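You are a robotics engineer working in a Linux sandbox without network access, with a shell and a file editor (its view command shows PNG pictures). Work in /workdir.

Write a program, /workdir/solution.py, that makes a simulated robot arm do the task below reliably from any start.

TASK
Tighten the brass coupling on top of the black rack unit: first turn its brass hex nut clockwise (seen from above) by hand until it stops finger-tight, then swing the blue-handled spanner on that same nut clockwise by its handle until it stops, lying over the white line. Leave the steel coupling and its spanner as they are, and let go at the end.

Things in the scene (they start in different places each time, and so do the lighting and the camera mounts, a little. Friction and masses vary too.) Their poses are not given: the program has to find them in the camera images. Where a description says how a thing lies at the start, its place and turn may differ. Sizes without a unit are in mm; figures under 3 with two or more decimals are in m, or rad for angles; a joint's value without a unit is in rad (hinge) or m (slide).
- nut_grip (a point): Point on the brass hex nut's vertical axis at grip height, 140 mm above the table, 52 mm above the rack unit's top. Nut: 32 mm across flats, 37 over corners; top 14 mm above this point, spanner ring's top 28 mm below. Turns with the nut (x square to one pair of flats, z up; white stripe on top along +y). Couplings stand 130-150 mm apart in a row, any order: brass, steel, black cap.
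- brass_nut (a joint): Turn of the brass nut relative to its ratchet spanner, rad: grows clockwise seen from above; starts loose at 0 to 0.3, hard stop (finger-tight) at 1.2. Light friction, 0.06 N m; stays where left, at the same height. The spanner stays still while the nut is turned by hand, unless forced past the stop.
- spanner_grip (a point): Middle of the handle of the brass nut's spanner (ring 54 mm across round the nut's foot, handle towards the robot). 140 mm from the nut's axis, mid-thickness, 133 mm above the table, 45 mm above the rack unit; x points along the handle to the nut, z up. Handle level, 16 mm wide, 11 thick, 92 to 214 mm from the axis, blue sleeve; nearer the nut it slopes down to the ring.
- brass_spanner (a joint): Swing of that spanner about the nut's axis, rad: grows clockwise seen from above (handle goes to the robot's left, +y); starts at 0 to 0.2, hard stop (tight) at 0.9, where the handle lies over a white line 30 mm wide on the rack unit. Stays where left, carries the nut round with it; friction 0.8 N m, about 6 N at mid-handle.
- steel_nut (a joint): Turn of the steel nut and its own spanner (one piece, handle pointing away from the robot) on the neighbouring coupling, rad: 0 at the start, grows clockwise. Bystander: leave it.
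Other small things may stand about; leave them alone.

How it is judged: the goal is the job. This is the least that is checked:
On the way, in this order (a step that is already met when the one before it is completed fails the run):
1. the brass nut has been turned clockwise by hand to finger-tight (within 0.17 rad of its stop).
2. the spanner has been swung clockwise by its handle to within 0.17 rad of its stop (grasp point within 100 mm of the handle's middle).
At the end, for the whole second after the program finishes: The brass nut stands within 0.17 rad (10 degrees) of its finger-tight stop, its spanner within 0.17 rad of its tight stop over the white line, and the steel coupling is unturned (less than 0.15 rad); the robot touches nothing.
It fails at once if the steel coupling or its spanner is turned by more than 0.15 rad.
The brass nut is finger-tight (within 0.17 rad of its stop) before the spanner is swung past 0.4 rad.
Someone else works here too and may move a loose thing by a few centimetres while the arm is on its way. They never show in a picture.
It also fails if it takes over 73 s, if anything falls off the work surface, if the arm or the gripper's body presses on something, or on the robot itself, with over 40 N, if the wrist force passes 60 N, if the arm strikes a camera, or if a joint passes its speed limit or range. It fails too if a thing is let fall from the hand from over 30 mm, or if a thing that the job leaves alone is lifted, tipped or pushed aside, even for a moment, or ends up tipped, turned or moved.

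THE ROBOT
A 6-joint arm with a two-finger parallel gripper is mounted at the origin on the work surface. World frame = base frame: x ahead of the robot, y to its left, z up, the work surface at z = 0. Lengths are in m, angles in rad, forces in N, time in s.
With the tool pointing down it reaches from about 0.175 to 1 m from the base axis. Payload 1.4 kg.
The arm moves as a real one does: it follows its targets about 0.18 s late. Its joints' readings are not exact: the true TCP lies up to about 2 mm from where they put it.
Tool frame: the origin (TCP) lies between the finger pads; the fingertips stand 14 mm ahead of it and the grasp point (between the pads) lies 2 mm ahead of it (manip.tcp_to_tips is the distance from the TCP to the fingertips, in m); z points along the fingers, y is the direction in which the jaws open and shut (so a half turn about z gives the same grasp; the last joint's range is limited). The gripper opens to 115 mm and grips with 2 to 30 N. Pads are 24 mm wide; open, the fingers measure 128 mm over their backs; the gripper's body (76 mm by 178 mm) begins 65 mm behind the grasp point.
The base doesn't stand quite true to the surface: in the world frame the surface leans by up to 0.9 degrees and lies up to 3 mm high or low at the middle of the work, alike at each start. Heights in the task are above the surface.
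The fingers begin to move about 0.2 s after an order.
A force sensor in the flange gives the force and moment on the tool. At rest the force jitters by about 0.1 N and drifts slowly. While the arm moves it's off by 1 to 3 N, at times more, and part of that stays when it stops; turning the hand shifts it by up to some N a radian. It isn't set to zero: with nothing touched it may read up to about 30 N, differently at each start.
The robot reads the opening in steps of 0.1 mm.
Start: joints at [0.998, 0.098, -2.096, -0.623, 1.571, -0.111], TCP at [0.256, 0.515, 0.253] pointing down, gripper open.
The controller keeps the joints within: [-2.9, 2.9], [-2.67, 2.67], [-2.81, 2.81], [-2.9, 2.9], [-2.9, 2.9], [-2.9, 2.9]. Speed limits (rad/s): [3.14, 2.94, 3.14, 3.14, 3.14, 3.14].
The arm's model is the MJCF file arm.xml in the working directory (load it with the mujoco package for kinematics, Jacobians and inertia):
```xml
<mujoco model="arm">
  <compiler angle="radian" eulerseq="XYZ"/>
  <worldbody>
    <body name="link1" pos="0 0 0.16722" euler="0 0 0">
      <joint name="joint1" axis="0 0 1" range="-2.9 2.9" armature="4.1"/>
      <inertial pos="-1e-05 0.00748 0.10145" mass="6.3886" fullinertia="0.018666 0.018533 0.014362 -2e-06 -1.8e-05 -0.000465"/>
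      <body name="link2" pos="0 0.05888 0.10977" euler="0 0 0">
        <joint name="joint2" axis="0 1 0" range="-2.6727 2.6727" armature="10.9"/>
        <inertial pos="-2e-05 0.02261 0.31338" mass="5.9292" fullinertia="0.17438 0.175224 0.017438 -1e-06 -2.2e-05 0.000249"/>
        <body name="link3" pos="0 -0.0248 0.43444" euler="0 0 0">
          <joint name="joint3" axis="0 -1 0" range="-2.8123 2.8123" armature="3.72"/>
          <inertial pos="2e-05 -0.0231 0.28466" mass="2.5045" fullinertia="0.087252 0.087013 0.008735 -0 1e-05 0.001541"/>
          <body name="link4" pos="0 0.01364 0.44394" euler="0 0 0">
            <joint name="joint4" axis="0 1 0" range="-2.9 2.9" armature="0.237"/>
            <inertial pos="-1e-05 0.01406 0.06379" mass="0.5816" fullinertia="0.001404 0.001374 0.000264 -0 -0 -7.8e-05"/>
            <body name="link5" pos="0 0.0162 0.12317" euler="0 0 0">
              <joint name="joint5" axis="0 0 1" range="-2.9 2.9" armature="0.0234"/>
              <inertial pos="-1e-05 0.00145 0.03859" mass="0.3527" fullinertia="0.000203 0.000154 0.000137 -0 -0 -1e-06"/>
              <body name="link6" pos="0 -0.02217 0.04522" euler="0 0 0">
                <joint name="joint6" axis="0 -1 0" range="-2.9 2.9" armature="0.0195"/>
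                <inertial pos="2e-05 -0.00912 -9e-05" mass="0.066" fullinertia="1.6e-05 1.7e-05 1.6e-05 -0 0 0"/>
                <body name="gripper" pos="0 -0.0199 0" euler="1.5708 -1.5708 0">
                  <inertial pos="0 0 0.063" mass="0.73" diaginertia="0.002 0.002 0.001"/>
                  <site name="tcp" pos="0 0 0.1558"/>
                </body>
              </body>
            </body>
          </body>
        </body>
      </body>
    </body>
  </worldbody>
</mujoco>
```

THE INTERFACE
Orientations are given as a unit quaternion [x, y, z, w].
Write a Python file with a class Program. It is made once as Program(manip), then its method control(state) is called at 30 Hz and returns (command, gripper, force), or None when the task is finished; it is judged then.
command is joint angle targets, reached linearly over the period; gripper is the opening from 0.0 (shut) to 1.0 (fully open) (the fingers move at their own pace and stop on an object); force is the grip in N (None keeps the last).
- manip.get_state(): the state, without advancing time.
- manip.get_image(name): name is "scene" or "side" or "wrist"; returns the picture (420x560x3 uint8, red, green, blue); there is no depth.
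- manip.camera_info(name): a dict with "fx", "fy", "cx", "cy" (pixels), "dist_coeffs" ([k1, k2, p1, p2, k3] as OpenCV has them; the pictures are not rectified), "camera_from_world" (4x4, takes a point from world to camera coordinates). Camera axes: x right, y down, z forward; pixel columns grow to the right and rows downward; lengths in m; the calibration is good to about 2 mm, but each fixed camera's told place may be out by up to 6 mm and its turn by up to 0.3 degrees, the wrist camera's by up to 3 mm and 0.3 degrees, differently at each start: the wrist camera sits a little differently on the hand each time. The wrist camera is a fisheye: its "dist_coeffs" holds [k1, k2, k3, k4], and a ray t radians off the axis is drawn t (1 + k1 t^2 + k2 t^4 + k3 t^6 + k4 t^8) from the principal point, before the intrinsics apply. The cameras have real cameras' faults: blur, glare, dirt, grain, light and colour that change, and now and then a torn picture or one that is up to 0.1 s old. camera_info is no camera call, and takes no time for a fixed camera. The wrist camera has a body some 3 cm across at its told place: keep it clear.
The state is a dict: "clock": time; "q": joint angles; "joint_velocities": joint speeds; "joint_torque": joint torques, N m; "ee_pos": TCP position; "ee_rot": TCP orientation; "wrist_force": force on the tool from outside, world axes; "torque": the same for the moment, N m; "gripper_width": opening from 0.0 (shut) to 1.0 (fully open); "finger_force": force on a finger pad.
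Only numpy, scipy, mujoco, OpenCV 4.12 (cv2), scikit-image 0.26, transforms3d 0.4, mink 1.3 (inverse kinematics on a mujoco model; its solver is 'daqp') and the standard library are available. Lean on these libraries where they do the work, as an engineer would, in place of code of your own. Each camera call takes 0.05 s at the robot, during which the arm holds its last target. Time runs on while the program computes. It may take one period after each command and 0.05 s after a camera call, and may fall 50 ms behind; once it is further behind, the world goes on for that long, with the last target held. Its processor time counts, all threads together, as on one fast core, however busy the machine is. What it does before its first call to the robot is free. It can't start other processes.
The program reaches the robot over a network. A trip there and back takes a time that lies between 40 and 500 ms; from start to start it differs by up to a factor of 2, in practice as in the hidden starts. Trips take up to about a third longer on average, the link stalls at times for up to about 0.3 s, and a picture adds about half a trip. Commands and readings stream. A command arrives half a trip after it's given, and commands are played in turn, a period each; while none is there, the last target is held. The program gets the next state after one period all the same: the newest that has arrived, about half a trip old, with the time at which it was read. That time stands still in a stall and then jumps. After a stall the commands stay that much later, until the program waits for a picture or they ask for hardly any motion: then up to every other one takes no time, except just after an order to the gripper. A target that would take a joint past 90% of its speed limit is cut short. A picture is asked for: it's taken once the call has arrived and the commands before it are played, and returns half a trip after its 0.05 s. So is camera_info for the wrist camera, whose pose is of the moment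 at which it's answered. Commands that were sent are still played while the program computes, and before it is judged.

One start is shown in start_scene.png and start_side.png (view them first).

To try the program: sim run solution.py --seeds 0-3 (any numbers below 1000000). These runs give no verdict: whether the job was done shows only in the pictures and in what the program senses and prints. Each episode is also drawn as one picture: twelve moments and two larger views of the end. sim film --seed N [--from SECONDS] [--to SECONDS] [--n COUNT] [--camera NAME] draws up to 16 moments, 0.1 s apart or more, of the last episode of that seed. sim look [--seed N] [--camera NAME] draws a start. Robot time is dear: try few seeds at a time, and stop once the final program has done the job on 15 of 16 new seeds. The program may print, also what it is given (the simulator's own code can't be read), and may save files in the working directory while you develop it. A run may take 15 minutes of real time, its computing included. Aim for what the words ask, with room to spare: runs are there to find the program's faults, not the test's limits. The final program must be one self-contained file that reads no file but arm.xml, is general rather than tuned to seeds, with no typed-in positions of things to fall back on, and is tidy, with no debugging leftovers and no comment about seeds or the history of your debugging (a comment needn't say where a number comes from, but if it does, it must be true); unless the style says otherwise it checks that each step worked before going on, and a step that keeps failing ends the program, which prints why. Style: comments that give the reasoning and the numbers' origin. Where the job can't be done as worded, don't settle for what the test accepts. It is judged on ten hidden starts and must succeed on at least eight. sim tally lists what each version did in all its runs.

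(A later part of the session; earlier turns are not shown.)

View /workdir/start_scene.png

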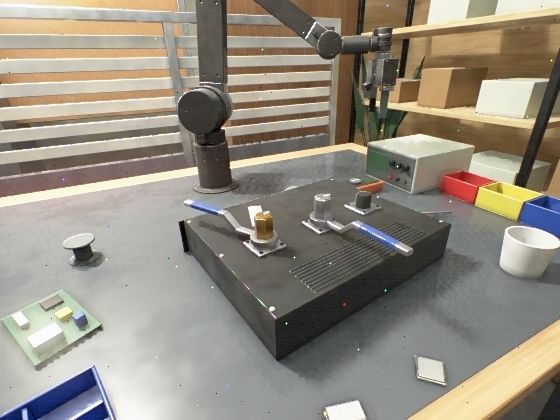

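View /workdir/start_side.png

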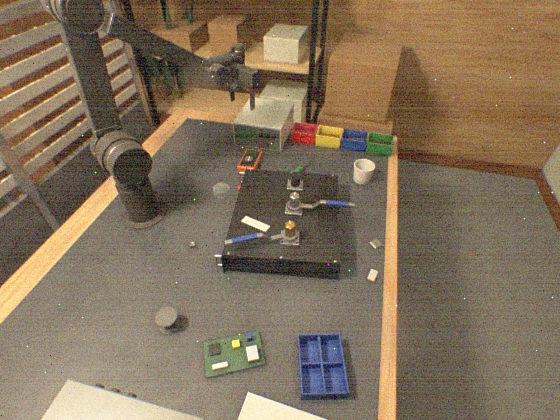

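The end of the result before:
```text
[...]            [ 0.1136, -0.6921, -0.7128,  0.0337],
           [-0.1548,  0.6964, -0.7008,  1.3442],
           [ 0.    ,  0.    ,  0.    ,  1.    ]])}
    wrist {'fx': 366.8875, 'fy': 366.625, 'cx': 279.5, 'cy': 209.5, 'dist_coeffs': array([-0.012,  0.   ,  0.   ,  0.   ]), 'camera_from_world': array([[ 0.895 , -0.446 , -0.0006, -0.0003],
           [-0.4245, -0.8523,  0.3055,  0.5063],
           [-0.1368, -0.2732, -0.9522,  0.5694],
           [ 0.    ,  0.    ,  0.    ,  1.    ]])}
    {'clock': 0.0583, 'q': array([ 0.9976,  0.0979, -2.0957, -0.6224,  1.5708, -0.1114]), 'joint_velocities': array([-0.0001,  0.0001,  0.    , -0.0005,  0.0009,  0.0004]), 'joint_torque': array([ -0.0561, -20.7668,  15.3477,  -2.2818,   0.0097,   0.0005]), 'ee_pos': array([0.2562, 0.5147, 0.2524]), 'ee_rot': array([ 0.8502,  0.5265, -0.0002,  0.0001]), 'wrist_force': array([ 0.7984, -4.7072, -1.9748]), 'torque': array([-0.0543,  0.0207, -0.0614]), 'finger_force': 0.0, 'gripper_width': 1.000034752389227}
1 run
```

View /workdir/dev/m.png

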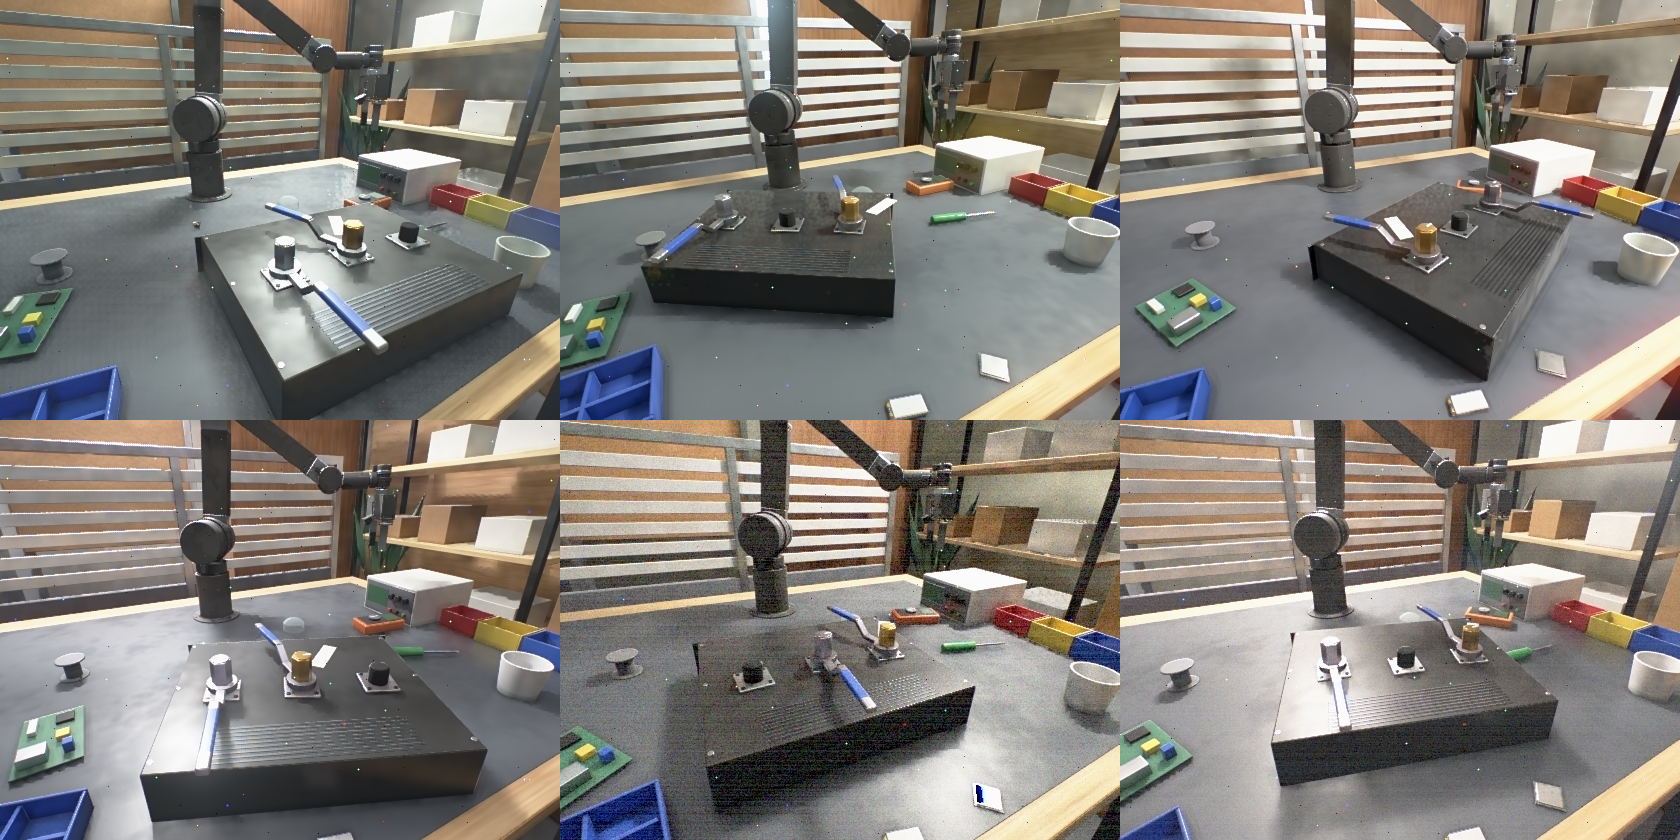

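```bash
cd /workdir; cat > dev/base.py <<'E'
import numpy as np, cv2, mujoco, pickle, os, time
from scipy.spatial.transform import Rotation
DT=1/30
class Arm:
    def __init__(s):
        s.m=mujoco.MjModel.from_xml_path('arm.xml'); s.d=mujoco.MjData(s.m)
    def fk(s,q):
        s.d.qpos[:]=q; mujoco.mj_kinematics(s.m,s.d)
        return s.d.site_xpos[0].copy(), s.d.site_xmat[0].reshape(3,3).copy()
    def ik(s,p,R,q):
        q=np.array(q); J=np.zeros((6,6))
        for _ in range(50):
            p0,R0=s.fk(q); e=np.r_[p-p0,Rotation.from_matrix(R@R0.T).as_rotvec()]
            if np.abs(e).max()<1e-6: break
            mujoco.mj_comPos(s.m,s.d); mujoco.mj_jacSite(s.m,s.d,J[:3],J[3:],0)
            dq=np.linalg.solve(J.T@J+1e-6*np.eye(6),J.T@e); q+=dq*min(1,0.3/np.abs(dq).max())
        return q
def down(yaw,tilt=0):
    return (Rotation.from_euler('z',yaw)*Rotation.from_euler('y',-tilt)*Rotation.from_euler('x',np.pi)).as_matrix()
def rays(info,uv,fish):
    K=np.array([[info['fx'],0,info['cx']],[0,info['fy'],info['cy']],[0,0,1]]); uv=np.asarray(uv,float).reshape(-1,1,2)
    D=np.asarray(info['dist_coeffs'],float)
    n=(cv2.fisheye.undistortPoints(uv,K,D) if fish else cv2.undistortPoints(uv,K,D)).reshape(-1,2)
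    T=np.array(info['camera_from_world']); return -T[:3,:3].T@T[:3,3], np.c_[n,np.ones(len(n))]@T[:3,:3]
def onplane(info,uv,fish,z):
    o,d=rays(info,uv,fish); return o+d*((z-o[2])/d[:,2:])
def brass(im):
    h=cv2.cvtColor(cv2.GaussianBlur(cv2.medianBlur(im,3),(0,0),1),cv2.COLOR_RGB2HSV)
    m=((h[...,0]>=13)&(h[...,0]<=32)&(h[...,1]>120)&(h[...,2]>50)).astype(np.uint8)
    n,l,st,c=cv2.connectedComponentsWithStats(m)
    return [c[i] for i in range(1,n) if 15<st[i,4]<1500]
class Program:
    def __init__(s,m):
        s.m=m; s.arm=Arm(); s.st=m.get_state(); s.q=s.st['q'].copy(); s.g=1.; s.data=[]; s.gen=s.run()
    def control(s,st):
        s.st=st
        try: next(s.gen)
        except StopIteration: return None
        return s.q,s.g,10
    def move(s,p,R,T):
        q0=s.q.copy(); q1=s.arm.ik(np.array(p),R,q0); n=int(T/DT)
        for i in range(1,n+1):
            u=i/n; s.q=q0+(q1-q0)*u**3*(10-15*u+6*u*u); yield
        for i in range(20): yield
    def snap(s,c):
        t=s.st['clock']; im=s.m.get_image(c); info=s.m.camera_info(c); st=s.m.get_state()
        s.data.append((c,im,info,st,s.q.copy())); print(c,round(t,2),round(st['clock'],2),np.round(st['q']-s.q,4)); return im,info
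    def run(s):
        a,ia=s.snap('scene'); b,ib=s.snap('side')
        A=onplane(ia,brass(a),False,.14);B=onplane(ib,brass(b),False,.14)
        D=np.linalg.norm(A[:,None]-B[None],axis=2); i,j=np.unravel_index(D.argmin(),D.shape); p=(A[i]+B[j])/2; print(A[i],B[j])
        yaw=np.arctan2(p[1],p[0]); e=np.array([np.cos(yaw),np.sin(yaw),0])
        yield from s.move(p+[0,0,.2]-.08*e,down(yaw,0.2),2.5); s.snap('wrist')
        yield from s.move(p+[0,0,.09]-.05*e,down(yaw,0.31),1.2); s.snap('wrist')
        yield from s.move(p+[0,0,.06]-.06*e,down(yaw),1.2); s.snap('wrist')
        yield from s.move(p+[0,0,.06],down(yaw),1); s.snap('wrist')
        yield from s.move(p+[0,0,.06],down(yaw+1.2),1.5); s.snap('wrist')
        pickle.dump(s.data,open('dev/d_%d.pkl'%len([f for f in os.listdir('dev') if f.startswith('d_')]),'wb'))
E
sim run dev/base.py --seeds 0-1; ls dev
```

```text
seed 0: ran (14.67 s)
  peaks (forces smoothed over 0.04 s; joint_speed as a share of its limit): {'wrist_N': 0.44, 'joint_speed': 0.46}
  printed:
    scene 0.0 0.18 [ 0. -0.  0.  0.  0.  0.]
    side 0.0 0.47 [ 0. -0.  0.  0. -0.  0.]
    [0.57530742 0.2059284  0.14      ] [0.5737975  0.19103241 0.14      ]
    wrist 3.62 4.06 [0. 0. 0. 0. 0. 0.]
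    wrist 5.9 6.35 [ 0.     -0.0001  0.      0.     -0.     -0.    ]
    wrist 8.22 8.64 [-0.     -0.0001 -0.     -0.      0.     -0.    ]
    wrist 10.29 10.72 [-0. -0. -0.  0. -0.  0.]
    wrist 12.89 13.3 [-0.      0.     -0.      0.0001 -0.     -0.    ]
seed 1: ran (14.22 s)
  peaks (forces smoothed over 0.04 s; joint_speed as a share of its limit): {'wrist_N': 0.48, 'joint_speed': 0.46}
  printed:
    scene 0.0 0.16 [ 0. -0.  0.  0. -0. -0.]
    side 0.0 0.4 [-0. -0.  0.  0. -0. -0.]
    [0.70800642 0.06785694 0.14      ] [0.7050101  0.05254864 0.14      ]
    wrist 3.56 3.89 [ 0.  0. -0.  0.  0. -0.]
    wrist 5.75 6.09 [ 0.     -0.0002  0.      0.     -0.      0.    ]
    wrist 7.97 8.31 [-0.     -0.0001 -0.     -0.      0.      0.    ]
    wrist 9.97 10.34 [-0. -0. -0. -0. -0.  0.]
    wrist 12.51 12.86 [-0. -0. -0.  0. -0. -0.]
seed 0 drawn, picture: /workdir/pics/film_3_0.png
seed 1 drawn, picture: /workdir/pics/film_3_1.png
2 run
base.py
d_0.pkl
d_1.pkl
m.png
probe.py
```

```bash
cd /workdir; python -c "
import cv2,numpy as np,pickle
for k in (0,1):
  d=pickle.load(open(f'dev/d_{k}.pkl','rb')); ims=[x[1][...,::-1] for x in d[1:]]
  cv2.imwrite(f'dev/m{k}.png',np.vstack([np.hstack(ims[:3]),np.hstack(ims[3:])]))
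"
```

View /workdir/dev/m0.png

View /workdir/dev/m1.png

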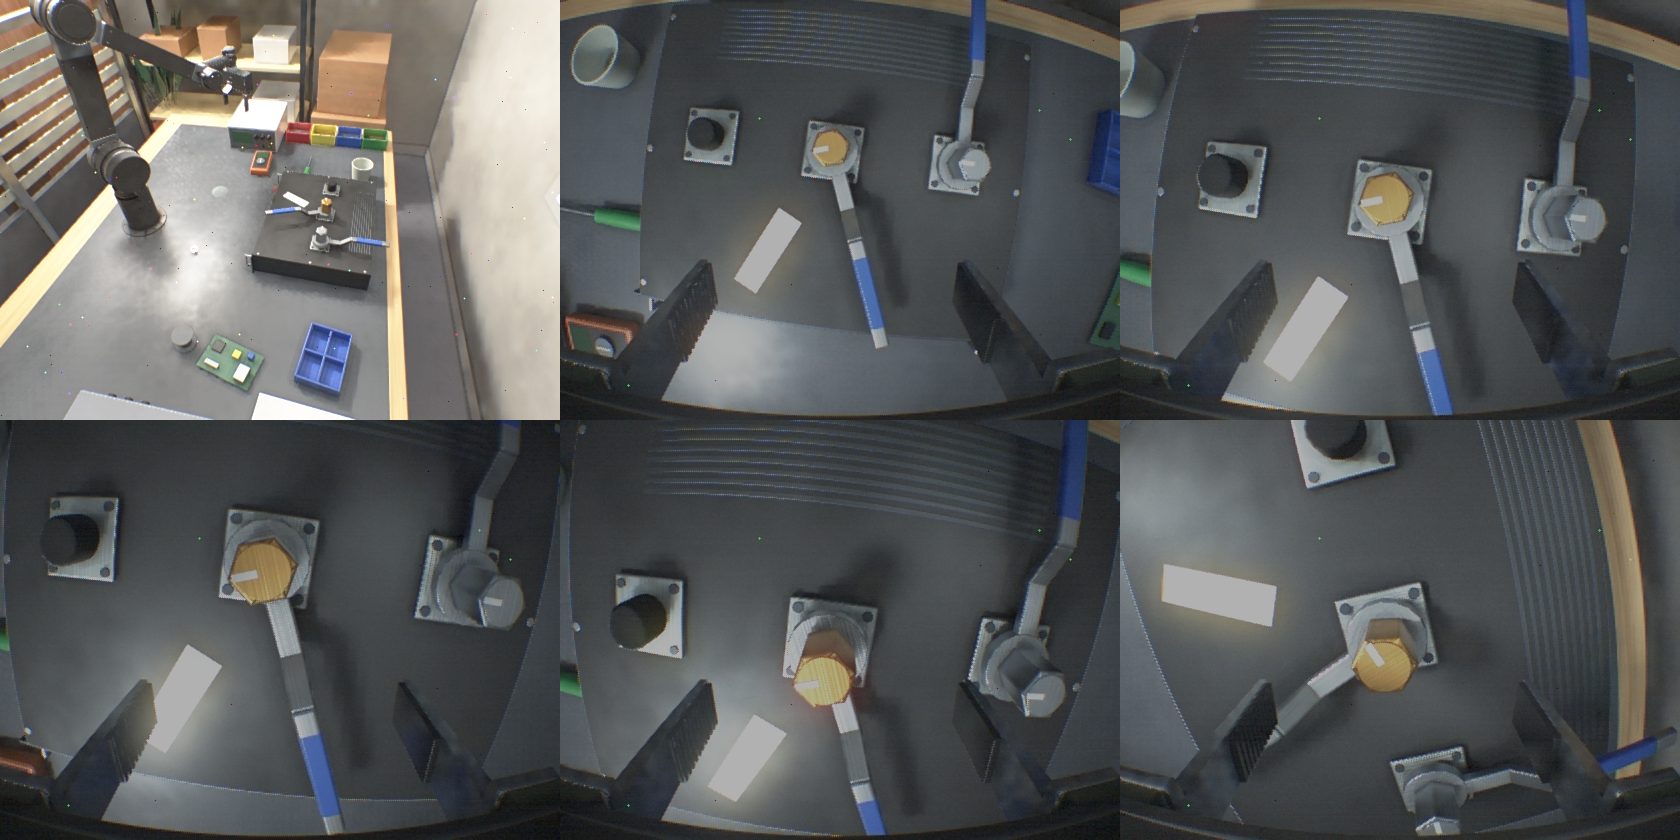

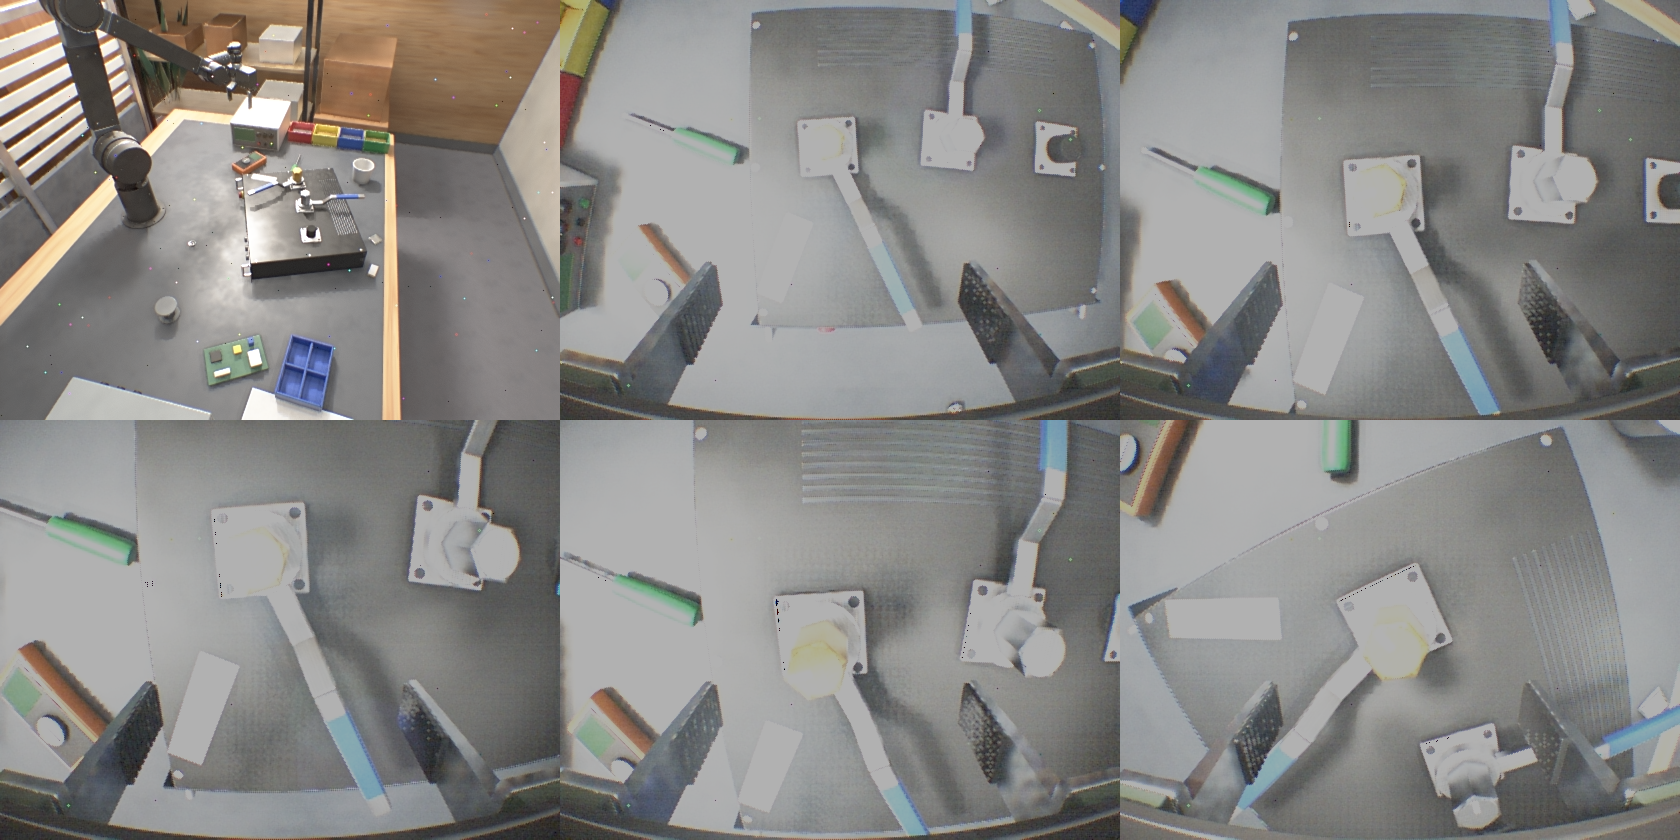

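```bash
cd /workdir; cat > dev/an.py <<'E'
import sys; sys.path.insert(0,'dev')
from base import *
np.set_printoptions(precision=4,suppress=True)
arm=Arm(); rows=[]
def proj(info,P,fish=True):
    T=np.array(info['camera_from_world']); c=P.reshape(-1,3)@T[:3,:3].T+T[:3,3]
    K=np.array([[info['fx'],0,info['cx']],[0,info['fy'],info['cy']],[0,0,1]])
    return cv2.fisheye.distortPoints((c[:,:2]/c[:,2:]).reshape(-1,1,2),K,np.array(info['dist_coeffs'],float)).reshape(P.shape[:-1]+(2,))
for k,c in ((0,(0.705,0.06)),(1,(0.574,0.198))):
  d=pickle.load(open(f'dev/d_{k}.pkl','rb')); r=[];r2=[]
  for _,im,info,st,q in d[2:]:
    p,R=arm.fk(st['q']); T=np.linalg.inv(info['camera_from_world']); print(R.T@(T[:3,3]-p),Rotation.from_matrix(R.T@T[:3,:3]).as_rotvec(),st['ee_pos']-p,st['wrist_force'],st['torque'])
    g=(np.arange(320)-160)*0.0003; X,Y=np.meshgrid(g,g); P=np.dstack([c[0]-Y,c[1]-X,0*X+.154])
    uv=proj(info,P).astype(np.float32); w=cv2.remap(im,uv[...,0],uv[...,1],cv2.INTER_CUBIC); r.append(w[...,::-1])
    f=w.astype(float); y=(f[...,0]+f[...,1])/2-f[...,2]; y=cv2.GaussianBlur(y,(0,0),2); y=np.clip((y-np.median(y))/(np.percentile(y,97)-np.median(y))*200+40,0,255).astype(np.uint8); r2.append(np.dstack([y]*3))
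  rows+=[np.hstack(r),np.hstack(r2)]
cv2.imwrite('dev/m.png',np.vstack(rows))
E
python dev/an.py
```

View /workdir/dev/m.png

```text
[ 0.0811  0.0008 -0.1351] [-0.2428 -0.2438  1.5574] [ 0. -0. -0.] [-6.8304 -5.0299 -3.0489] [-0.0184  0.1651 -0.114 ]
[ 0.0811  0.0008 -0.1351] [-0.2428 -0.2438  1.5574] [ 0. -0.  0.] [-7.7135 -5.5195 -3.064 ] [-0.008   0.2224 -0.1233]
[ 0.0811  0.0008 -0.1351] [-0.2428 -0.2438  1.5574] [ 0. -0. -0.] [-5.6484 -5.4085 -1.6109] [-0.0354  0.0591 -0.109 ]
[ 0.0811  0.0008 -0.1351] [-0.2428 -0.2438  1.5574] [ 0. -0.  0.] [-6.0823 -5.4749 -2.0563] [-0.0291  0.0531 -0.1103]
[ 0.0811  0.0008 -0.1351] [-0.2428 -0.2438  1.5574] [ 0. -0. -0.] [ 1.2461 -3.807  -1.7566] [-0.0519  0.0101 -0.0555]
[ 0.0811  0.0008 -0.1351] [-0.2428 -0.2438  1.5574] [ 0. -0. -0.] [ 8.8688  0.9259 -6.0381] [-0.08   -0.1631 -0.1059]
[ 0.0811  0.0008 -0.1351] [-0.2428 -0.2438  1.5574] [ 0. -0.  0.] [ 9.1124  0.6048 -4.8488] [-0.1043 -0.087  -0.1168]
[ 0.0811  0.0008 -0.1351] [-0.2428 -0.2438  1.5574] [ 0. -0.  0.] [ 9.2048  0.6238 -7.8313] [-0.056  -0.3325 -0.0849]
[ 0.0811  0.0008 -0.1351] [-0.2428 -0.2438  1.5574] [ 0. -0.  0.] [ 8.8845  0.4629 -7.8133] [-0.061  -0.3098 -0.0868]
[ 0.0811  0.0008 -0.1351] [-0.2428 -0.2438  1.5574] [ 0. -0. -0.] [-1.8865  4.6594 -8.3456] [ 0.1427 -0.0107 -0.0398]
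```

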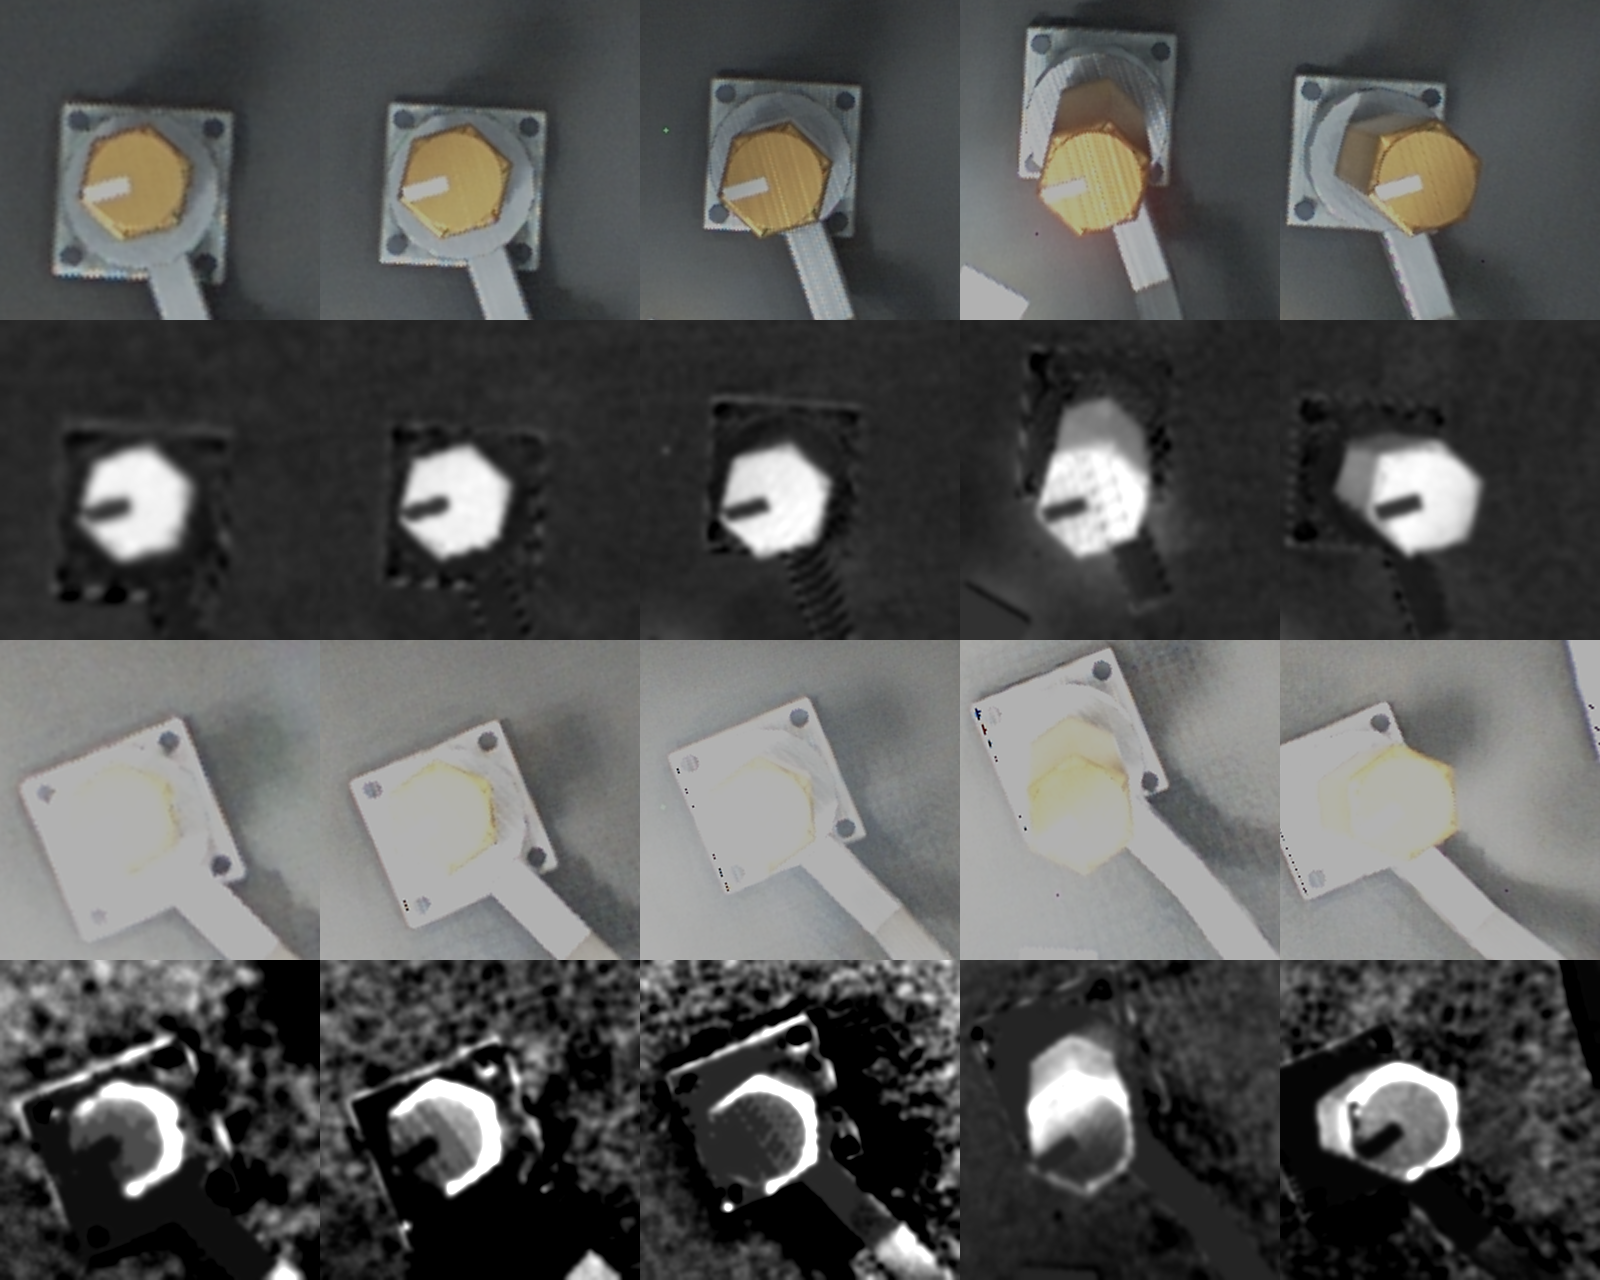

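```bash
cd /workdir; cat > solution.py <<'E'
"""Tighten the brass coupling: the nut by hand, then its spanner.

The fixed cameras find the coupling roughly and the wrist camera measures it. Both turns end at
a hard stop that is felt with the force sensor, and each is then checked in a new picture.

Units are m, rad, N and s. Headings are anticlockwise seen from above, so tightening lowers
them. The spanner's heading points along its handle towards the nut.
"""
from collections import deque

import cv2
import mink
import mujoco
import numpy as np
from scipy import ndimage
from scipy.spatial.transform import Rotation

PERIOD = 1 / 30

# Sizes and travels from the task description.
NUT_GRIP_Z = 0.140
NUT_TOP_Z = NUT_GRIP_Z + 0.014
NUT_FOOT_Z = NUT_GRIP_Z - 0.028     # below this the spanner's ring hides the nut
NUT_FLATS = 0.032
NUT_CORNERS = 0.037
NUT_TRAVEL = (0.9, 1.2)             # starts at 0 to 0.3, stops at 1.2
HANDLE_Z = 0.133
HANDLE_TOP_Z = HANDLE_Z + 0.0055
HANDLE_WIDTH = 0.016
HANDLE_RADIUS = 0.140
SPANNER_TRAVEL = (0.7, 0.9)         # starts at 0 to 0.2, stops at 0.9
FULL_OPENING = 0.115
GRASP_AHEAD = 0.002                 # grasp point ahead of the TCP
SIXTH = np.pi / 3                   # a hexagon repeats after this turn

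SLEEVE = (0.115, 0.190)             # radii that are blue in the wrist pictures, less a margin
HOVER_Z = NUT_GRIP_Z + 0.060        # fingertips pass 32 mm over the nuts, the tallest parts

# Vision scores below these mean "not there".
MIN_HEX_SCORE = 0.25
MIN_SLEEVE_SCORE = 3.0

ATTEMPTS = 3
TIME_LIMIT = 73.0


class StepFailed(Exception):
    """A step cannot be completed; the message says why."""


def unit(heading):
    return np.stack([np.cos(heading), np.sin(heading)], axis=-1)


def wrap(angle, period=2 * np.pi):
    return (angle + period / 2) % period - period / 2


def at_height(xy, z):
    return np.concatenate([xy, np.full(np.shape(xy)[:-1] + (1,), z)], axis=-1)


def ease(duration):
    """Shares of the way, one per period, of a minimum-jerk move."""
    u = np.linspace(0, 1, max(2, round(duration / PERIOD)) + 1)[1:]
    return u ** 3 * (10 - 15 * u + 6 * u ** 2)


# ---------------------------------------------------------------------------------- vision

class View:
    """A calibrated picture, reduced to its yellow-blue axis (Lab b*).

    Brass is the yellow end and the sleeves are the blue end. Glare can turn either almost
    white, so only local contrast is used, never an absolute colour.
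    """

    def __init__(self, image, info, fisheye):
        lab = cv2.cvtColor(cv2.medianBlur(image, 3).astype(np.float32) / 255, cv2.COLOR_RGB2Lab)
        self.yellow = cv2.GaussianBlur(lab[..., 2], (0, 0), 1.0)
        self.matrix = np.array([[info["fx"], 0, info["cx"]],
                                [0, info["fy"], info["cy"]], [0, 0, 1]])
        self.distortion = np.array(info["dist_coeffs"], float)
        self.from_world = np.array(info["camera_from_world"], float)
        self.position = np.linalg.inv(self.from_world)[:3, 3]
        self.fisheye = fisheye

    def pixels(self, points):
        """Pixels of world points; those far outside the lens model's range land off the picture."""
        local = points.reshape(-1, 3) @ self.from_world[:3, :3].T + self.from_world[:3, 3]
        ahead = np.linalg.norm(local[:, :2], axis=1) < 1.3 * local[:, 2]
        local[~ahead] = (0, 0, 1)
        if self.fisheye:
            uv = cv2.fisheye.distortPoints((local[:, :2] / local[:, 2:])[:, None],
                                           self.matrix, self.distortion)
        else:
            uv = cv2.projectPoints(local, np.zeros(3), np.zeros(3), self.matrix, self.distortion)[0]
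        uv[~ahead] = -1e4
        return uv.reshape(points.shape[:-1] + (2,))

    def read(self, uv):
        return ndimage.map_coordinates(self.yellow, [uv[..., 1], uv[..., 0]],
                                       order=1, mode="nearest")

    def sample(self, xy, z):
        return self.read(self.pixels(at_height(xy, z)))

    def brass_contrast(self, xy):
        """How much yellower a nut-sized spot is than anything on a ring round it.

        Taking the ring's yellowest point rejects bins and the bench's wooden edge.
        """
        points = at_height(xy, NUT_GRIP_Z)
        uv = self.pixels(points)
        scale = self.matrix[0, 0] / np.linalg.norm(points - self.position, axis=-1, keepdims=True)
        around = unit(np.arange(12) * np.pi / 6)
        spot = np.mean([self.read(uv + 0.008 * scale * d) for d in around[::2]], axis=0)
        ring = np.max([self.read(uv + 0.050 * scale * d) for d in around], axis=0)
        return np.maximum(spot - ring, 0)

    def find_handle(self, nut, headings, flank):
        """(heading, score) of the blue bar that radiates from the nut.

        The score is how much bluer the bar is than both strips `flank` to its sides.
        """
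        along = unit(headings)[:, None, None]
        across = unit(headings + np.pi / 2)[:, None, None]
        radii = np.linspace(*SLEEVE, 16)[None, :, None, None]
        strip = np.linspace(-0.45, 0.45, 7)[None, None, :, None] * HANDLE_WIDTH
        left, bar, right = (
            self.sample(nut - radii * along + (strip + side) * across, HANDLE_TOP_Z).mean(axis=2)
            for side in (flank, 0, -flank))
        score = np.median(np.minimum(left, right) - bar, axis=1)
        best = np.argmax(score)
        return headings[best], score[best]

    def find_hexagon(self, guess, reach):
        """(centre, heading of a flat's normal, score) of the brass nut within `reach` of guess.

        The picture is redrawn on the plane of the nut's top and its edge directions are matched
        with the outline of the hexagonal prism as this camera sees it. Edges count by direction
        rather than strength, so the faint ones under glare have their say. A perfect match is 1.
        """
        cell = 0.0005
        shrink = (self.position[2] - NUT_TOP_Z) / (self.position[2] - NUT_FOOT_Z)
        foot_shift = (self.position[:2] - guess) * (1 - shrink)
        half = int((NUT_CORNERS / 2 + np.abs(foot_shift).max()) / cell) + 8
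        span = int(reach / cell)
        axis = np.arange(-half - span, half + span + 1) * cell
        plan = self.sample(guess + np.stack(np.meshgrid(axis, axis), axis=-1), NUT_TOP_Z)
        edges = gradient(plan, 1.5)
        strength = np.linalg.norm(edges, axis=-1, keepdims=True)
        edges /= strength + 2 * np.median(strength) + 0.05     # the median is the grain's level

        best = (None, None, -np.inf)
        for heading in np.arange(0, SIXTH, SIXTH / 30):
            top = NUT_CORNERS / 2 * unit(heading + SIXTH * (np.arange(6) + 0.5))
            corners = np.vstack([top, top * shrink + foot_shift]) / cell + half
            shape = np.zeros((2 * half + 1,) * 2, np.uint8)
            cv2.fillConvexPoly(shape, cv2.convexHull(np.round(16 * corners).astype(np.int32)),
                               255, cv2.LINE_8, 4)
            outline = gradient(shape, 1.5)
            outline /= np.linalg.norm(outline, axis=-1).sum()
            _, score, _, place = cv2.minMaxLoc(cv2.matchTemplate(edges, outline, cv2.TM_CCORR))
            if score > best[2]:
                best = (guess + (np.array(place) - span) * cell, heading, score)
        return best


def gradient(image, blur):
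    smooth = cv2.GaussianBlur(image.astype(np.float32), (0, 0), blur)
    return np.dstack(np.gradient(smooth)[::-1])


def headings_towards(nut):
    """Headings the brass spanner can have: unlike the steel one, its handle faces the robot."""
    return np.arctan2(nut[1], nut[0]) + np.arange(-1.4, 1.4, 0.04)


def coupling_candidates(views):
    """Likely (nut position, spanner heading) pairs from the fixed cameras, best first.

    The evidence is a yellow spot at nut height with a blue handle beside it. It is multiplied
    over the cameras, with a floor so that one dazzled camera cannot veto the other.
    """
    step = 0.006
    grid = np.stack(np.meshgrid(np.arange(0.175, 1.0, step), np.arange(-0.7, 0.7, step)), axis=-1)
    # The cameras' told poses may each be out by some 10 mm at this range: spread their votes.
    votes = [ndimage.gaussian_filter(view.brass_contrast(grid), 0.008 / step) for view in views]
    brass = np.prod([vote + 1 for vote in votes], axis=0)
    peaks = np.argwhere((brass == ndimage.maximum_filter(brass, 11)) & (brass > 2))
    ranked = []
    for peak in sorted(map(tuple, peaks), key=lambda p: -brass[p])[:12]:
        nut = grid[peak]
        handles = [view.find_handle(nut, headings_towards(nut), 0.035) for view in views]
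        score = brass[peak] * np.prod([max(blue, 0) + 1 for _, blue in handles])
        ranked.append((score, nut, max(handles, key=lambda handle: handle[1])[0]))
    return [(nut, heading) for _, nut, heading in sorted(ranked, key=lambda r: -r[0])]


# ------------------------------------------------------------------------------ kinematics

class Kinematics:
    """The arm's model, for a hand that always points straight down."""

    def __init__(self):
        self.configuration = mink.Configuration(mujoco.MjModel.from_xml_path("arm.xml"))
        self.task = mink.FrameTask("tcp", "site", position_cost=1.0, orientation_cost=0.3)
        self.limits = [mink.ConfigurationLimit(self.configuration.model)]

    def forward(self, q):
        self.configuration.update(np.array(q))
        return self.configuration.get_transform_frame_to_world("tcp", "site").as_matrix()

    def inverse(self, position, heading, seed):
        """Joints near `seed` that put the grasp point at position, tool x along heading."""
        target = np.eye(4)
        target[:3, :3] = Rotation.from_euler("ZX", [heading, np.pi]).as_matrix()
        target[:3, 3] = position + np.array([0, 0, GRASP_AHEAD])
        self.task.set_target(mink.SE3.from_matrix(target))
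        self.configuration.update(np.array(seed))
        for _ in range(100):
            if np.abs(self.task.compute_error(self.configuration)).max() < 1e-5:
                return self.configuration.q.copy()
            step = mink.solve_ik(self.configuration, [self.task], 1.0, "daqp", 1e-6,
                                 limits=self.limits)
            self.configuration.integrate_inplace(step * 0.3 / max(0.3, np.abs(step).max()), 1.0)
        raise StepFailed(f"the arm cannot reach {np.round(position, 3)}")


# --------------------------------------------------------------------------------- program

class Program:
    """The job is one generator: every `yield` sends the present targets for one period."""

    def __init__(self, manip):
        self.kinematics = Kinematics()
        self.manip = manip
        self.state = manip.get_state()
        self.q = np.array(self.state["q"])
        self.opening, self.grip = FULL_OPENING, 10.0
        self.position = self.heading = None     # commanded grasp point and heading of tool x

        # The arm is at rest, so one call gives the wrist camera's told place on the hand.
        self.info = {name: manip.camera_info(name) for name in ("scene", "side", "wrist")}
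        self.camera_from_tool = (np.array(self.info["wrist"]["camera_from_world"])
                                 @ self.kinematics.forward(self.q))

        self.wrenches = deque(maxlen=3)
        self.zero = np.zeros(6)
        self.nut = self.flats = self.spanner = None
        self.job = self.run()

    def control(self, state):
        self.state = state
        # The sensor's offset turns with the hand, so readings are kept in the tool frame.
        to_tool = Rotation.from_quat(state["ee_rot"]).inv()
        self.wrenches.append(to_tool.apply([state["wrist_force"], state["torque"]]).ravel())
        try:
            next(self.job)
        except StopIteration:
            return None
        return self.q, self.opening / FULL_OPENING, self.grip

    def run(self):
        try:
            yield from self.find_coupling()
            yield from self.tighten_nut()
            yield from self.tighten_spanner()
            print("Done: the nut is finger-tight and the spanner is at its stop.")
        except StepFailed as failure:
            print(f"Giving up: {failure}.")
            if self.position is not None and self.position[2] < HOVER_Z:
                yield from self.let_go()

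    # ---- the steps

    def find_coupling(self):
        """Visit what the fixed cameras propose until the wrist camera confirms it."""
        views = [self.look(name) for name in ("scene", "side")]
        for nut, heading in coupling_candidates(views)[:ATTEMPTS]:
            self.nut, self.spanner = nut, heading
            # The reach allows for the fixed cameras' error and for a shift of a few centimetres.
            seen = yield from self.survey(reach=0.05)
            if seen is not None:
                self.nut = seen
                return
        raise StepFailed("found no brass nut with a blue handle beside it")

    def survey(self, reach=0.015):
        """Measure the flats and the spanner; return the nut as seen, or None if either is missing.

        The camera sits 81 mm along tool x, so this pose puts it over the nut, with the whole
        handle in sight between the fingers. Nut and handle come from the same picture, so the
        camera's mounting error drops out of the spanner's heading.
        """
        self.opening = FULL_OPENING
        place = self.nut - 0.081 * unit(self.spanner)
        yield from self.move(at_height(place, NUT_GRIP_Z + 0.14), self.spanner)
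        for _ in range(2):
            view = self.look("wrist")
            nut, flats, hex_score = view.find_hexagon(self.nut, reach)
            headings = self.spanner + np.arange(-0.6, 0.6, 0.004)
            spanner, sleeve_score = view.find_handle(nut, headings, HANDLE_WIDTH)
            print(f"Survey: nut {np.round(nut, 4)}, flats {flats:.2f} (match {hex_score:.2f}), "
                  f"spanner {spanner:.3f} (contrast {sleeve_score:.1f})")
            if hex_score > MIN_HEX_SCORE and sleeve_score > MIN_SLEEVE_SCORE:
                self.flats, self.spanner = flats, spanner
                return nut
        return None

    def resurvey(self):
        if (yield from self.survey()) is None:
            raise StepFailed("lost sight of the nut or its spanner")

    def centre_on_nut(self, heading):
        """Find the nut's axis free of the camera's mounting error, ending at `heading` above it.

        From one place above the nut, the camera's error (and that of the assumed height) is a
        fixed vector in the hand's frame: seen = nut + R(heading) error. Two headings a quarter
        turn apart give both vectors. With points as complex numbers, R is exp(i heading).
        """
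        headings = np.array([heading - np.pi / 2, heading])
        for _ in range(ATTEMPTS):
            seen, scores = [], []
            for turn in headings:
                yield from self.move(at_height(self.nut, HOVER_Z), turn)
                centre, _, score = self.look("wrist").find_hexagon(self.nut, 0.04)
                seen.append(complex(*centre))
                scores.append(score)
            axis, error = np.linalg.solve(np.c_[np.ones(2), np.exp(1j * headings)], seen)
            shift = abs(axis - complex(*self.nut))
            print(f"Centring: shift {1e3 * shift:.1f} mm, camera error {1e3 * abs(error):.1f} mm, "
                  f"matches {np.round(scores, 2)}")
            if min(scores) < MIN_HEX_SCORE:
                continue
            # The stated tolerances add up to under 10 mm; more means that something has moved.
            if abs(error) < 0.010 and shift < 0.010:
                self.nut = np.array([axis.real, axis.imag])
                return
            self.nut = np.array([seen[1].real, seen[1].imag])
        raise StepFailed("the pictures do not agree on the nut's axis")

    def tighten_nut(self):
        turned = 0.0
        for attempt in range(ATTEMPTS):
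            # Jaws square to the pair of flats that centres the turn on the spanner's heading.
            middle = self.spanner + NUT_TRAVEL[1] / 2
            heading = middle + wrap(self.flats + np.pi / 2 - middle, SIXTH)
            if attempt == 0:
                yield from self.centre_on_nut(heading)
            # 12 N on the flats passes on several times the nut's 0.06 N m, yet slips before it
            # could drive the spanner (0.8 N m).
            held = yield from self.grasp(at_height(self.nut, NUT_GRIP_Z), heading, NUT_FLATS, 12.0)
            travel, stopped = 0.0, False
            if held:
                travel, stopped = yield from self.turn_to_stop(
                    radius=0.0, remaining=np.subtract(NUT_TRAVEL, turned), speed=0.6, creep=0.12,
                    load=lambda wrench: -wrench[5], rise=0.15, ceiling=0.45)
            yield from self.let_go()
            flats = self.flats
            yield from self.resurvey()
            # The picture gives the turn only modulo a sixth; the hand's travel settles the rest.
            turned += travel + wrap(flats - self.flats - travel, SIXTH)
            print(f"Nut: held {held}, hand turned {travel:.2f}, stop felt {stopped}, "
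                  f"seen to have turned {turned:.2f} in all")
            if stopped and turned > NUT_TRAVEL[0] - 0.08:
                return
        raise StepFailed("the nut did not come finger-tight")

    def tighten_spanner(self):
        start = self.spanner
        for _ in range(ATTEMPTS):
            # 2 mm low, to keep the 11 mm handle well up the pads if the surface lies low.
            place = at_height(self.nut - HANDLE_RADIUS * unit(self.spanner), HANDLE_Z - 0.002)
            held = yield from self.grasp(place, self.spanner, HANDLE_WIDTH, 20.0)
            travel, stopped = 0.0, False
            if held:
                travel, stopped = yield from self.turn_to_stop(
                    radius=HANDLE_RADIUS,
                    remaining=np.subtract(SPANNER_TRAVEL, start - self.spanner),
                    speed=0.3, creep=0.04, load=lambda wrench: wrench[1], rise=8.0, ceiling=25.0)
            yield from self.let_go()
            self.spanner -= travel
            expected = self.spanner
            yield from self.resurvey()
            swung = start - self.spanner
            print(f"Spanner: held {held}, hand swung {travel:.2f}, stop felt {stopped}, "
                  f"seen to have swung {swung:.2f} in all")
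            if stopped and swung > SPANNER_TRAVEL[0] - 0.05 and abs(self.spanner - expected) < 0.08:
                return
        raise StepFailed("the spanner did not reach its stop")

    # ---- contact

    def wrench(self):
        """Force and moment on the tool since the last tare, tool frame, over 0.1 s."""
        return np.mean(self.wrenches, axis=0) - self.zero

    def tare(self):
        self.zero = np.mean(self.wrenches, axis=0)

    def width(self):
        return self.state["gripper_width"] * FULL_OPENING

    def grasp(self, position, heading, width, force):
        """Come straight down on a part and grip it; return whether the jaws stopped at its width."""
        self.opening, self.grip = width + 0.030, force
        yield from self.move(at_height(position[:2], HOVER_Z), heading)
        yield from self.wait_for_fingers()
        self.tare()
        top = self.position
        for share in ease(1.6):
            self.aim(top + share * (position - top), heading)
            yield
            if abs(self.wrench()[2]) > 12:      # well over the sensor's 1 to 3 N error in motion
                return False
        yield from self.settle()
        self.tare()
        self.opening = 0.0
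        yield from self.wait_for_fingers()
        print(f"Grip: {1e3 * self.width():.1f} mm, side force {self.wrench()[1]:.1f} N")
        return -0.003 < self.width() - width < 0.006

    def turn_to_stop(self, radius, remaining, speed, creep, load, rise, ceiling):
        """Carry the gripped part clockwise about the nut's axis; return (travel, stop felt)."""
        start, z = self.heading, self.position[2]
        free = max(remaining[0] - 0.06, 0.0)
        angles = list(free * ease(1.5 * free / speed)) if free > 0 else []
        brisk = len(angles)
        angles += list(np.arange(free, remaining[1] + 0.2, creep * PERIOD))
        loads, stopped = [], False
        for index, angle in enumerate(angles):
            self.aim(at_height(self.nut - radius * unit(start - angle), z), start - angle)
            yield
            loads.append(load(self.wrench()))
            running = np.median(loads[-45:])
            if loads[-1] > ceiling or (index >= brisk and loads[-1] > running + rise):
                stopped = True
                break
        tool_x = Rotation.from_quat(self.state["ee_rot"]).apply([1, 0, 0])
        reached = start + wrap(np.arctan2(tool_x[1], tool_x[0]) - start)
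        yield from self.settle()
        print(f"Turn: load {loads[-1]:.2f} against {running:.2f} running, {load(self.wrench()):.2f} at rest")
        return start - reached, stopped

    def let_go(self):
        self.opening = min(self.width() + 0.028, FULL_OPENING)
        yield from self.wait_for_fingers()
        yield from self.move(at_height(self.position[:2], HOVER_Z), self.heading)

    # ---- motion and pictures

    def aim(self, position, heading):
        self.q = self.kinematics.inverse(position, heading, self.q)
        self.position, self.heading = position, heading

    def move(self, position, heading):
        """Go to a pose in a straight line and come to rest there."""
        if self.position is None:
            pose = self.kinematics.forward(self.q)
            self.position = pose[:3, 3] + GRASP_AHEAD * pose[:3, 2]
            self.heading = np.arctan2(pose[1, 0], pose[0, 0])
        origin, start = self.position, self.heading
        duration = max(0.4 + np.linalg.norm(position - origin) / 0.3, abs(heading - start) / 1.0)
        for share in ease(duration):
            self.aim(origin + share * (position - origin), start + share * (heading - start))
            yield
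        yield from self.settle()

    def settle(self):
        """Wait, 1.2 s at most, until the delayed readings show the arm at rest on its target."""
        for _ in range(36):
            yield
            if (np.abs(self.state["q"] - self.q).max() < 0.001
                    and np.abs(self.state["joint_velocities"]).max() < 0.01):
                return

    def wait_for_fingers(self):
        """Wait, 3 s at most, until the fingers are at their target or stand pressing on a part."""
        widths = []
        for _ in range(90):
            yield
            widths.append(self.width())
            pressing = (self.opening == 0 and self.state["finger_force"] > 0.5 * self.grip
                        and len(widths) > 10 and np.ptp(widths[-10:]) < 0.0003)
            if pressing or abs(widths[-1] - self.opening) < 0.002:
                return

    def look(self, name):
        """The median of three pictures, which removes a torn one and much of the grain."""
        image = np.median([self.manip.get_image(name) for _ in range(3)], axis=0).astype(np.uint8)
        info = dict(self.info[name])
        if name == "wrist":
            tool = self.kinematics.forward(self.manip.get_state()["q"])
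            info["camera_from_world"] = self.camera_from_tool @ np.linalg.inv(tool)
        return View(image, info, fisheye=name == "wrist")
E
cat > dev/off.py <<'E'
import sys,pickle,time; sys.path.insert(0,'.')
from solution import *
np.set_printoptions(precision=4,suppress=True)
for k in (0,1):
  d=pickle.load(open(f'dev/d_{k}.pkl','rb'))
  t=time.process_time(); c=coupling_candidates([View(x[1],x[2],False) for x in d[:2]]); print(c[:3],time.process_time()-t)
  nut,h=c[0]
  for x in d[2:]:
    t=time.process_time(); v=View(x[1],x[2],True); r=v.find_hexagon(nut,.04); hh=v.find_handle(r[0],h+np.arange(-.6,.6,.004),.016); print(r,hh,round(wrap(hh[0]-r[1],SIXTH),3),round(time.process_time()-t,2))
    print('   null',[round(v.find_hexagon(nut+o,.03)[2],2) for o in ([0,.14],[0,-.14],[-.1,0])])
  v=View(d[2][1],d[2][2],True); n=v.find_hexagon(nut,.04)[0]; hh=v.find_handle(n,h+np.arange(-.6,.6,.004),.016)[0]
  r=np.arange(.09,.22,.005); print(np.c_[r,v.sample(n-r[:,None]*unit(hh),HANDLE_TOP_Z)].T)
E
python dev/off.py
```

```text
[(array([0.703, 0.068]), np.float64(0.4164283144379738)), (array([0.613, 0.236]), np.float64(-0.9524982615044948)), (array([ 0.703, -0.394]), np.float64(0.7291652227681731))] 0.35040875299999996
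(array([0.698 , 0.0675]), np.float64(0.2792526803190927), 0.8846518993377686) (np.float64(0.3404283144379743), np.float32(28.417225)) 0.061 0.26
   null [0.34, 0.25, 0.29]
(array([0.6985, 0.0675]), np.float64(0.3141592653589793), 0.866924524307251) (np.float64(0.3404283144379743), np.float32(27.958559)) 0.026 0.25
   null [0.26, 0.24, 0.23]
(array([0.699 , 0.0675]), np.float64(0.2792526803190927), 0.829203724861145) (np.float64(0.3404283144379743), np.float32(30.182577)) 0.061 0.27
   null [0.29, 0.27, 0.29]
(array([0.6995, 0.068 ]), np.float64(0.2792526803190927), 0.8029839396476746) (np.float64(0.3524283144379743), np.float32(12.78747)) 0.073 0.41
   null [0.28, 0.3, 0.29]
(array([0.7   , 0.0645]), np.float64(0.24434609527920614), 0.8123352527618408) (np.float64(0.3924283144379743), np.float32(0.39686465)) 0.148 0.41
   null [0.2, 0.22, 0.21]
[[  0.09     0.095    0.1      0.105    0.11     0.115    0.12     0.125
    0.13     0.135    0.14     0.145    0.15     0.155    0.16     0.165
    0.17     0.175    0.18     0.185    0.19     0.195    0.2      0.205
    0.21     0.215 ]
 [ -4.504   -3.4262  -2.4685  -2.338  -18.8829 -35.4772 -35.9899 -36.3792
  -36.8352 -36.9729 -36.9563 -36.8283 -37.2105 -36.9264 -36.8758 -36.9647
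  -36.7088 -36.7064 -36.918  -35.0478 -11.5317  -2.6294  -2.2873  -2.2119
    0.6262  -3.101 ]]
[(array([0.571, 0.206]), np.float64(0.7062375818399789)), (array([0.859, 0.536]), np.float64(-0.24213351534602012)), (array([0.637, 0.566]), np.float64(0.44644742790766323))] 0.20454548099999847
(array([0.569 , 0.2085]), np.float64(0.6632251157578453), 0.5235300660133362) (np.float64(0.7942375818399795), np.float32(2.4014015)) 0.131 0.25
   null [0.31, 0.2, 0.19]
(array([0.569, 0.209]), np.float64(0.6632251157578453), 0.6129212379455566) (np.float64(0.7862375818399795), np.float32(10.910551)) 0.123 0.24
   null [0.32, 0.21, 0.16]
(array([0.569 , 0.2095]), np.float64(0.5934119456780721), 0.5158871412277222) (np.float64(0.7982375818399795), np.float32(8.336725)) 0.205 0.28
   null [0.33, 0.16, 0.25]
(array([0.5695, 0.2095]), np.float64(0.5934119456780721), 0.6772920489311218) (np.float64(0.8062375818399795), np.float32(8.164481)) 0.213 0.4
   null [0.17, 0.22, 0.18]
(array([0.573, 0.208]), np.float64(0.6283185307179586), 0.6564879417419434) (np.float64(0.7862375818399795), np.float32(5.6034765)) 0.158 0.41
   null [0.28, 0.2, 0.16]
[[ 0.09    0.095   0.1     0.105   0.11    0.115   0.12    0.125   0.13
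   0.135   0.14    0.145   0.15    0.155   0.16    0.165   0.17    0.175
   0.18    0.185   0.19    0.195   0.2     0.205   0.21    0.215 ]
 [ 0.0539 -0.     -0.     -0.     -1.0472 -1.9828 -2.0993 -2.1427 -2.0541
  -2.1896 -2.3488 -2.3798 -2.4538 -2.6706 -3.1054 -3.0872 -3.2077 -3.3437
  -3.3662 -3.4462 -0.5211 -0.0001 -0.      0.      0.0844 -0.8633]]
```

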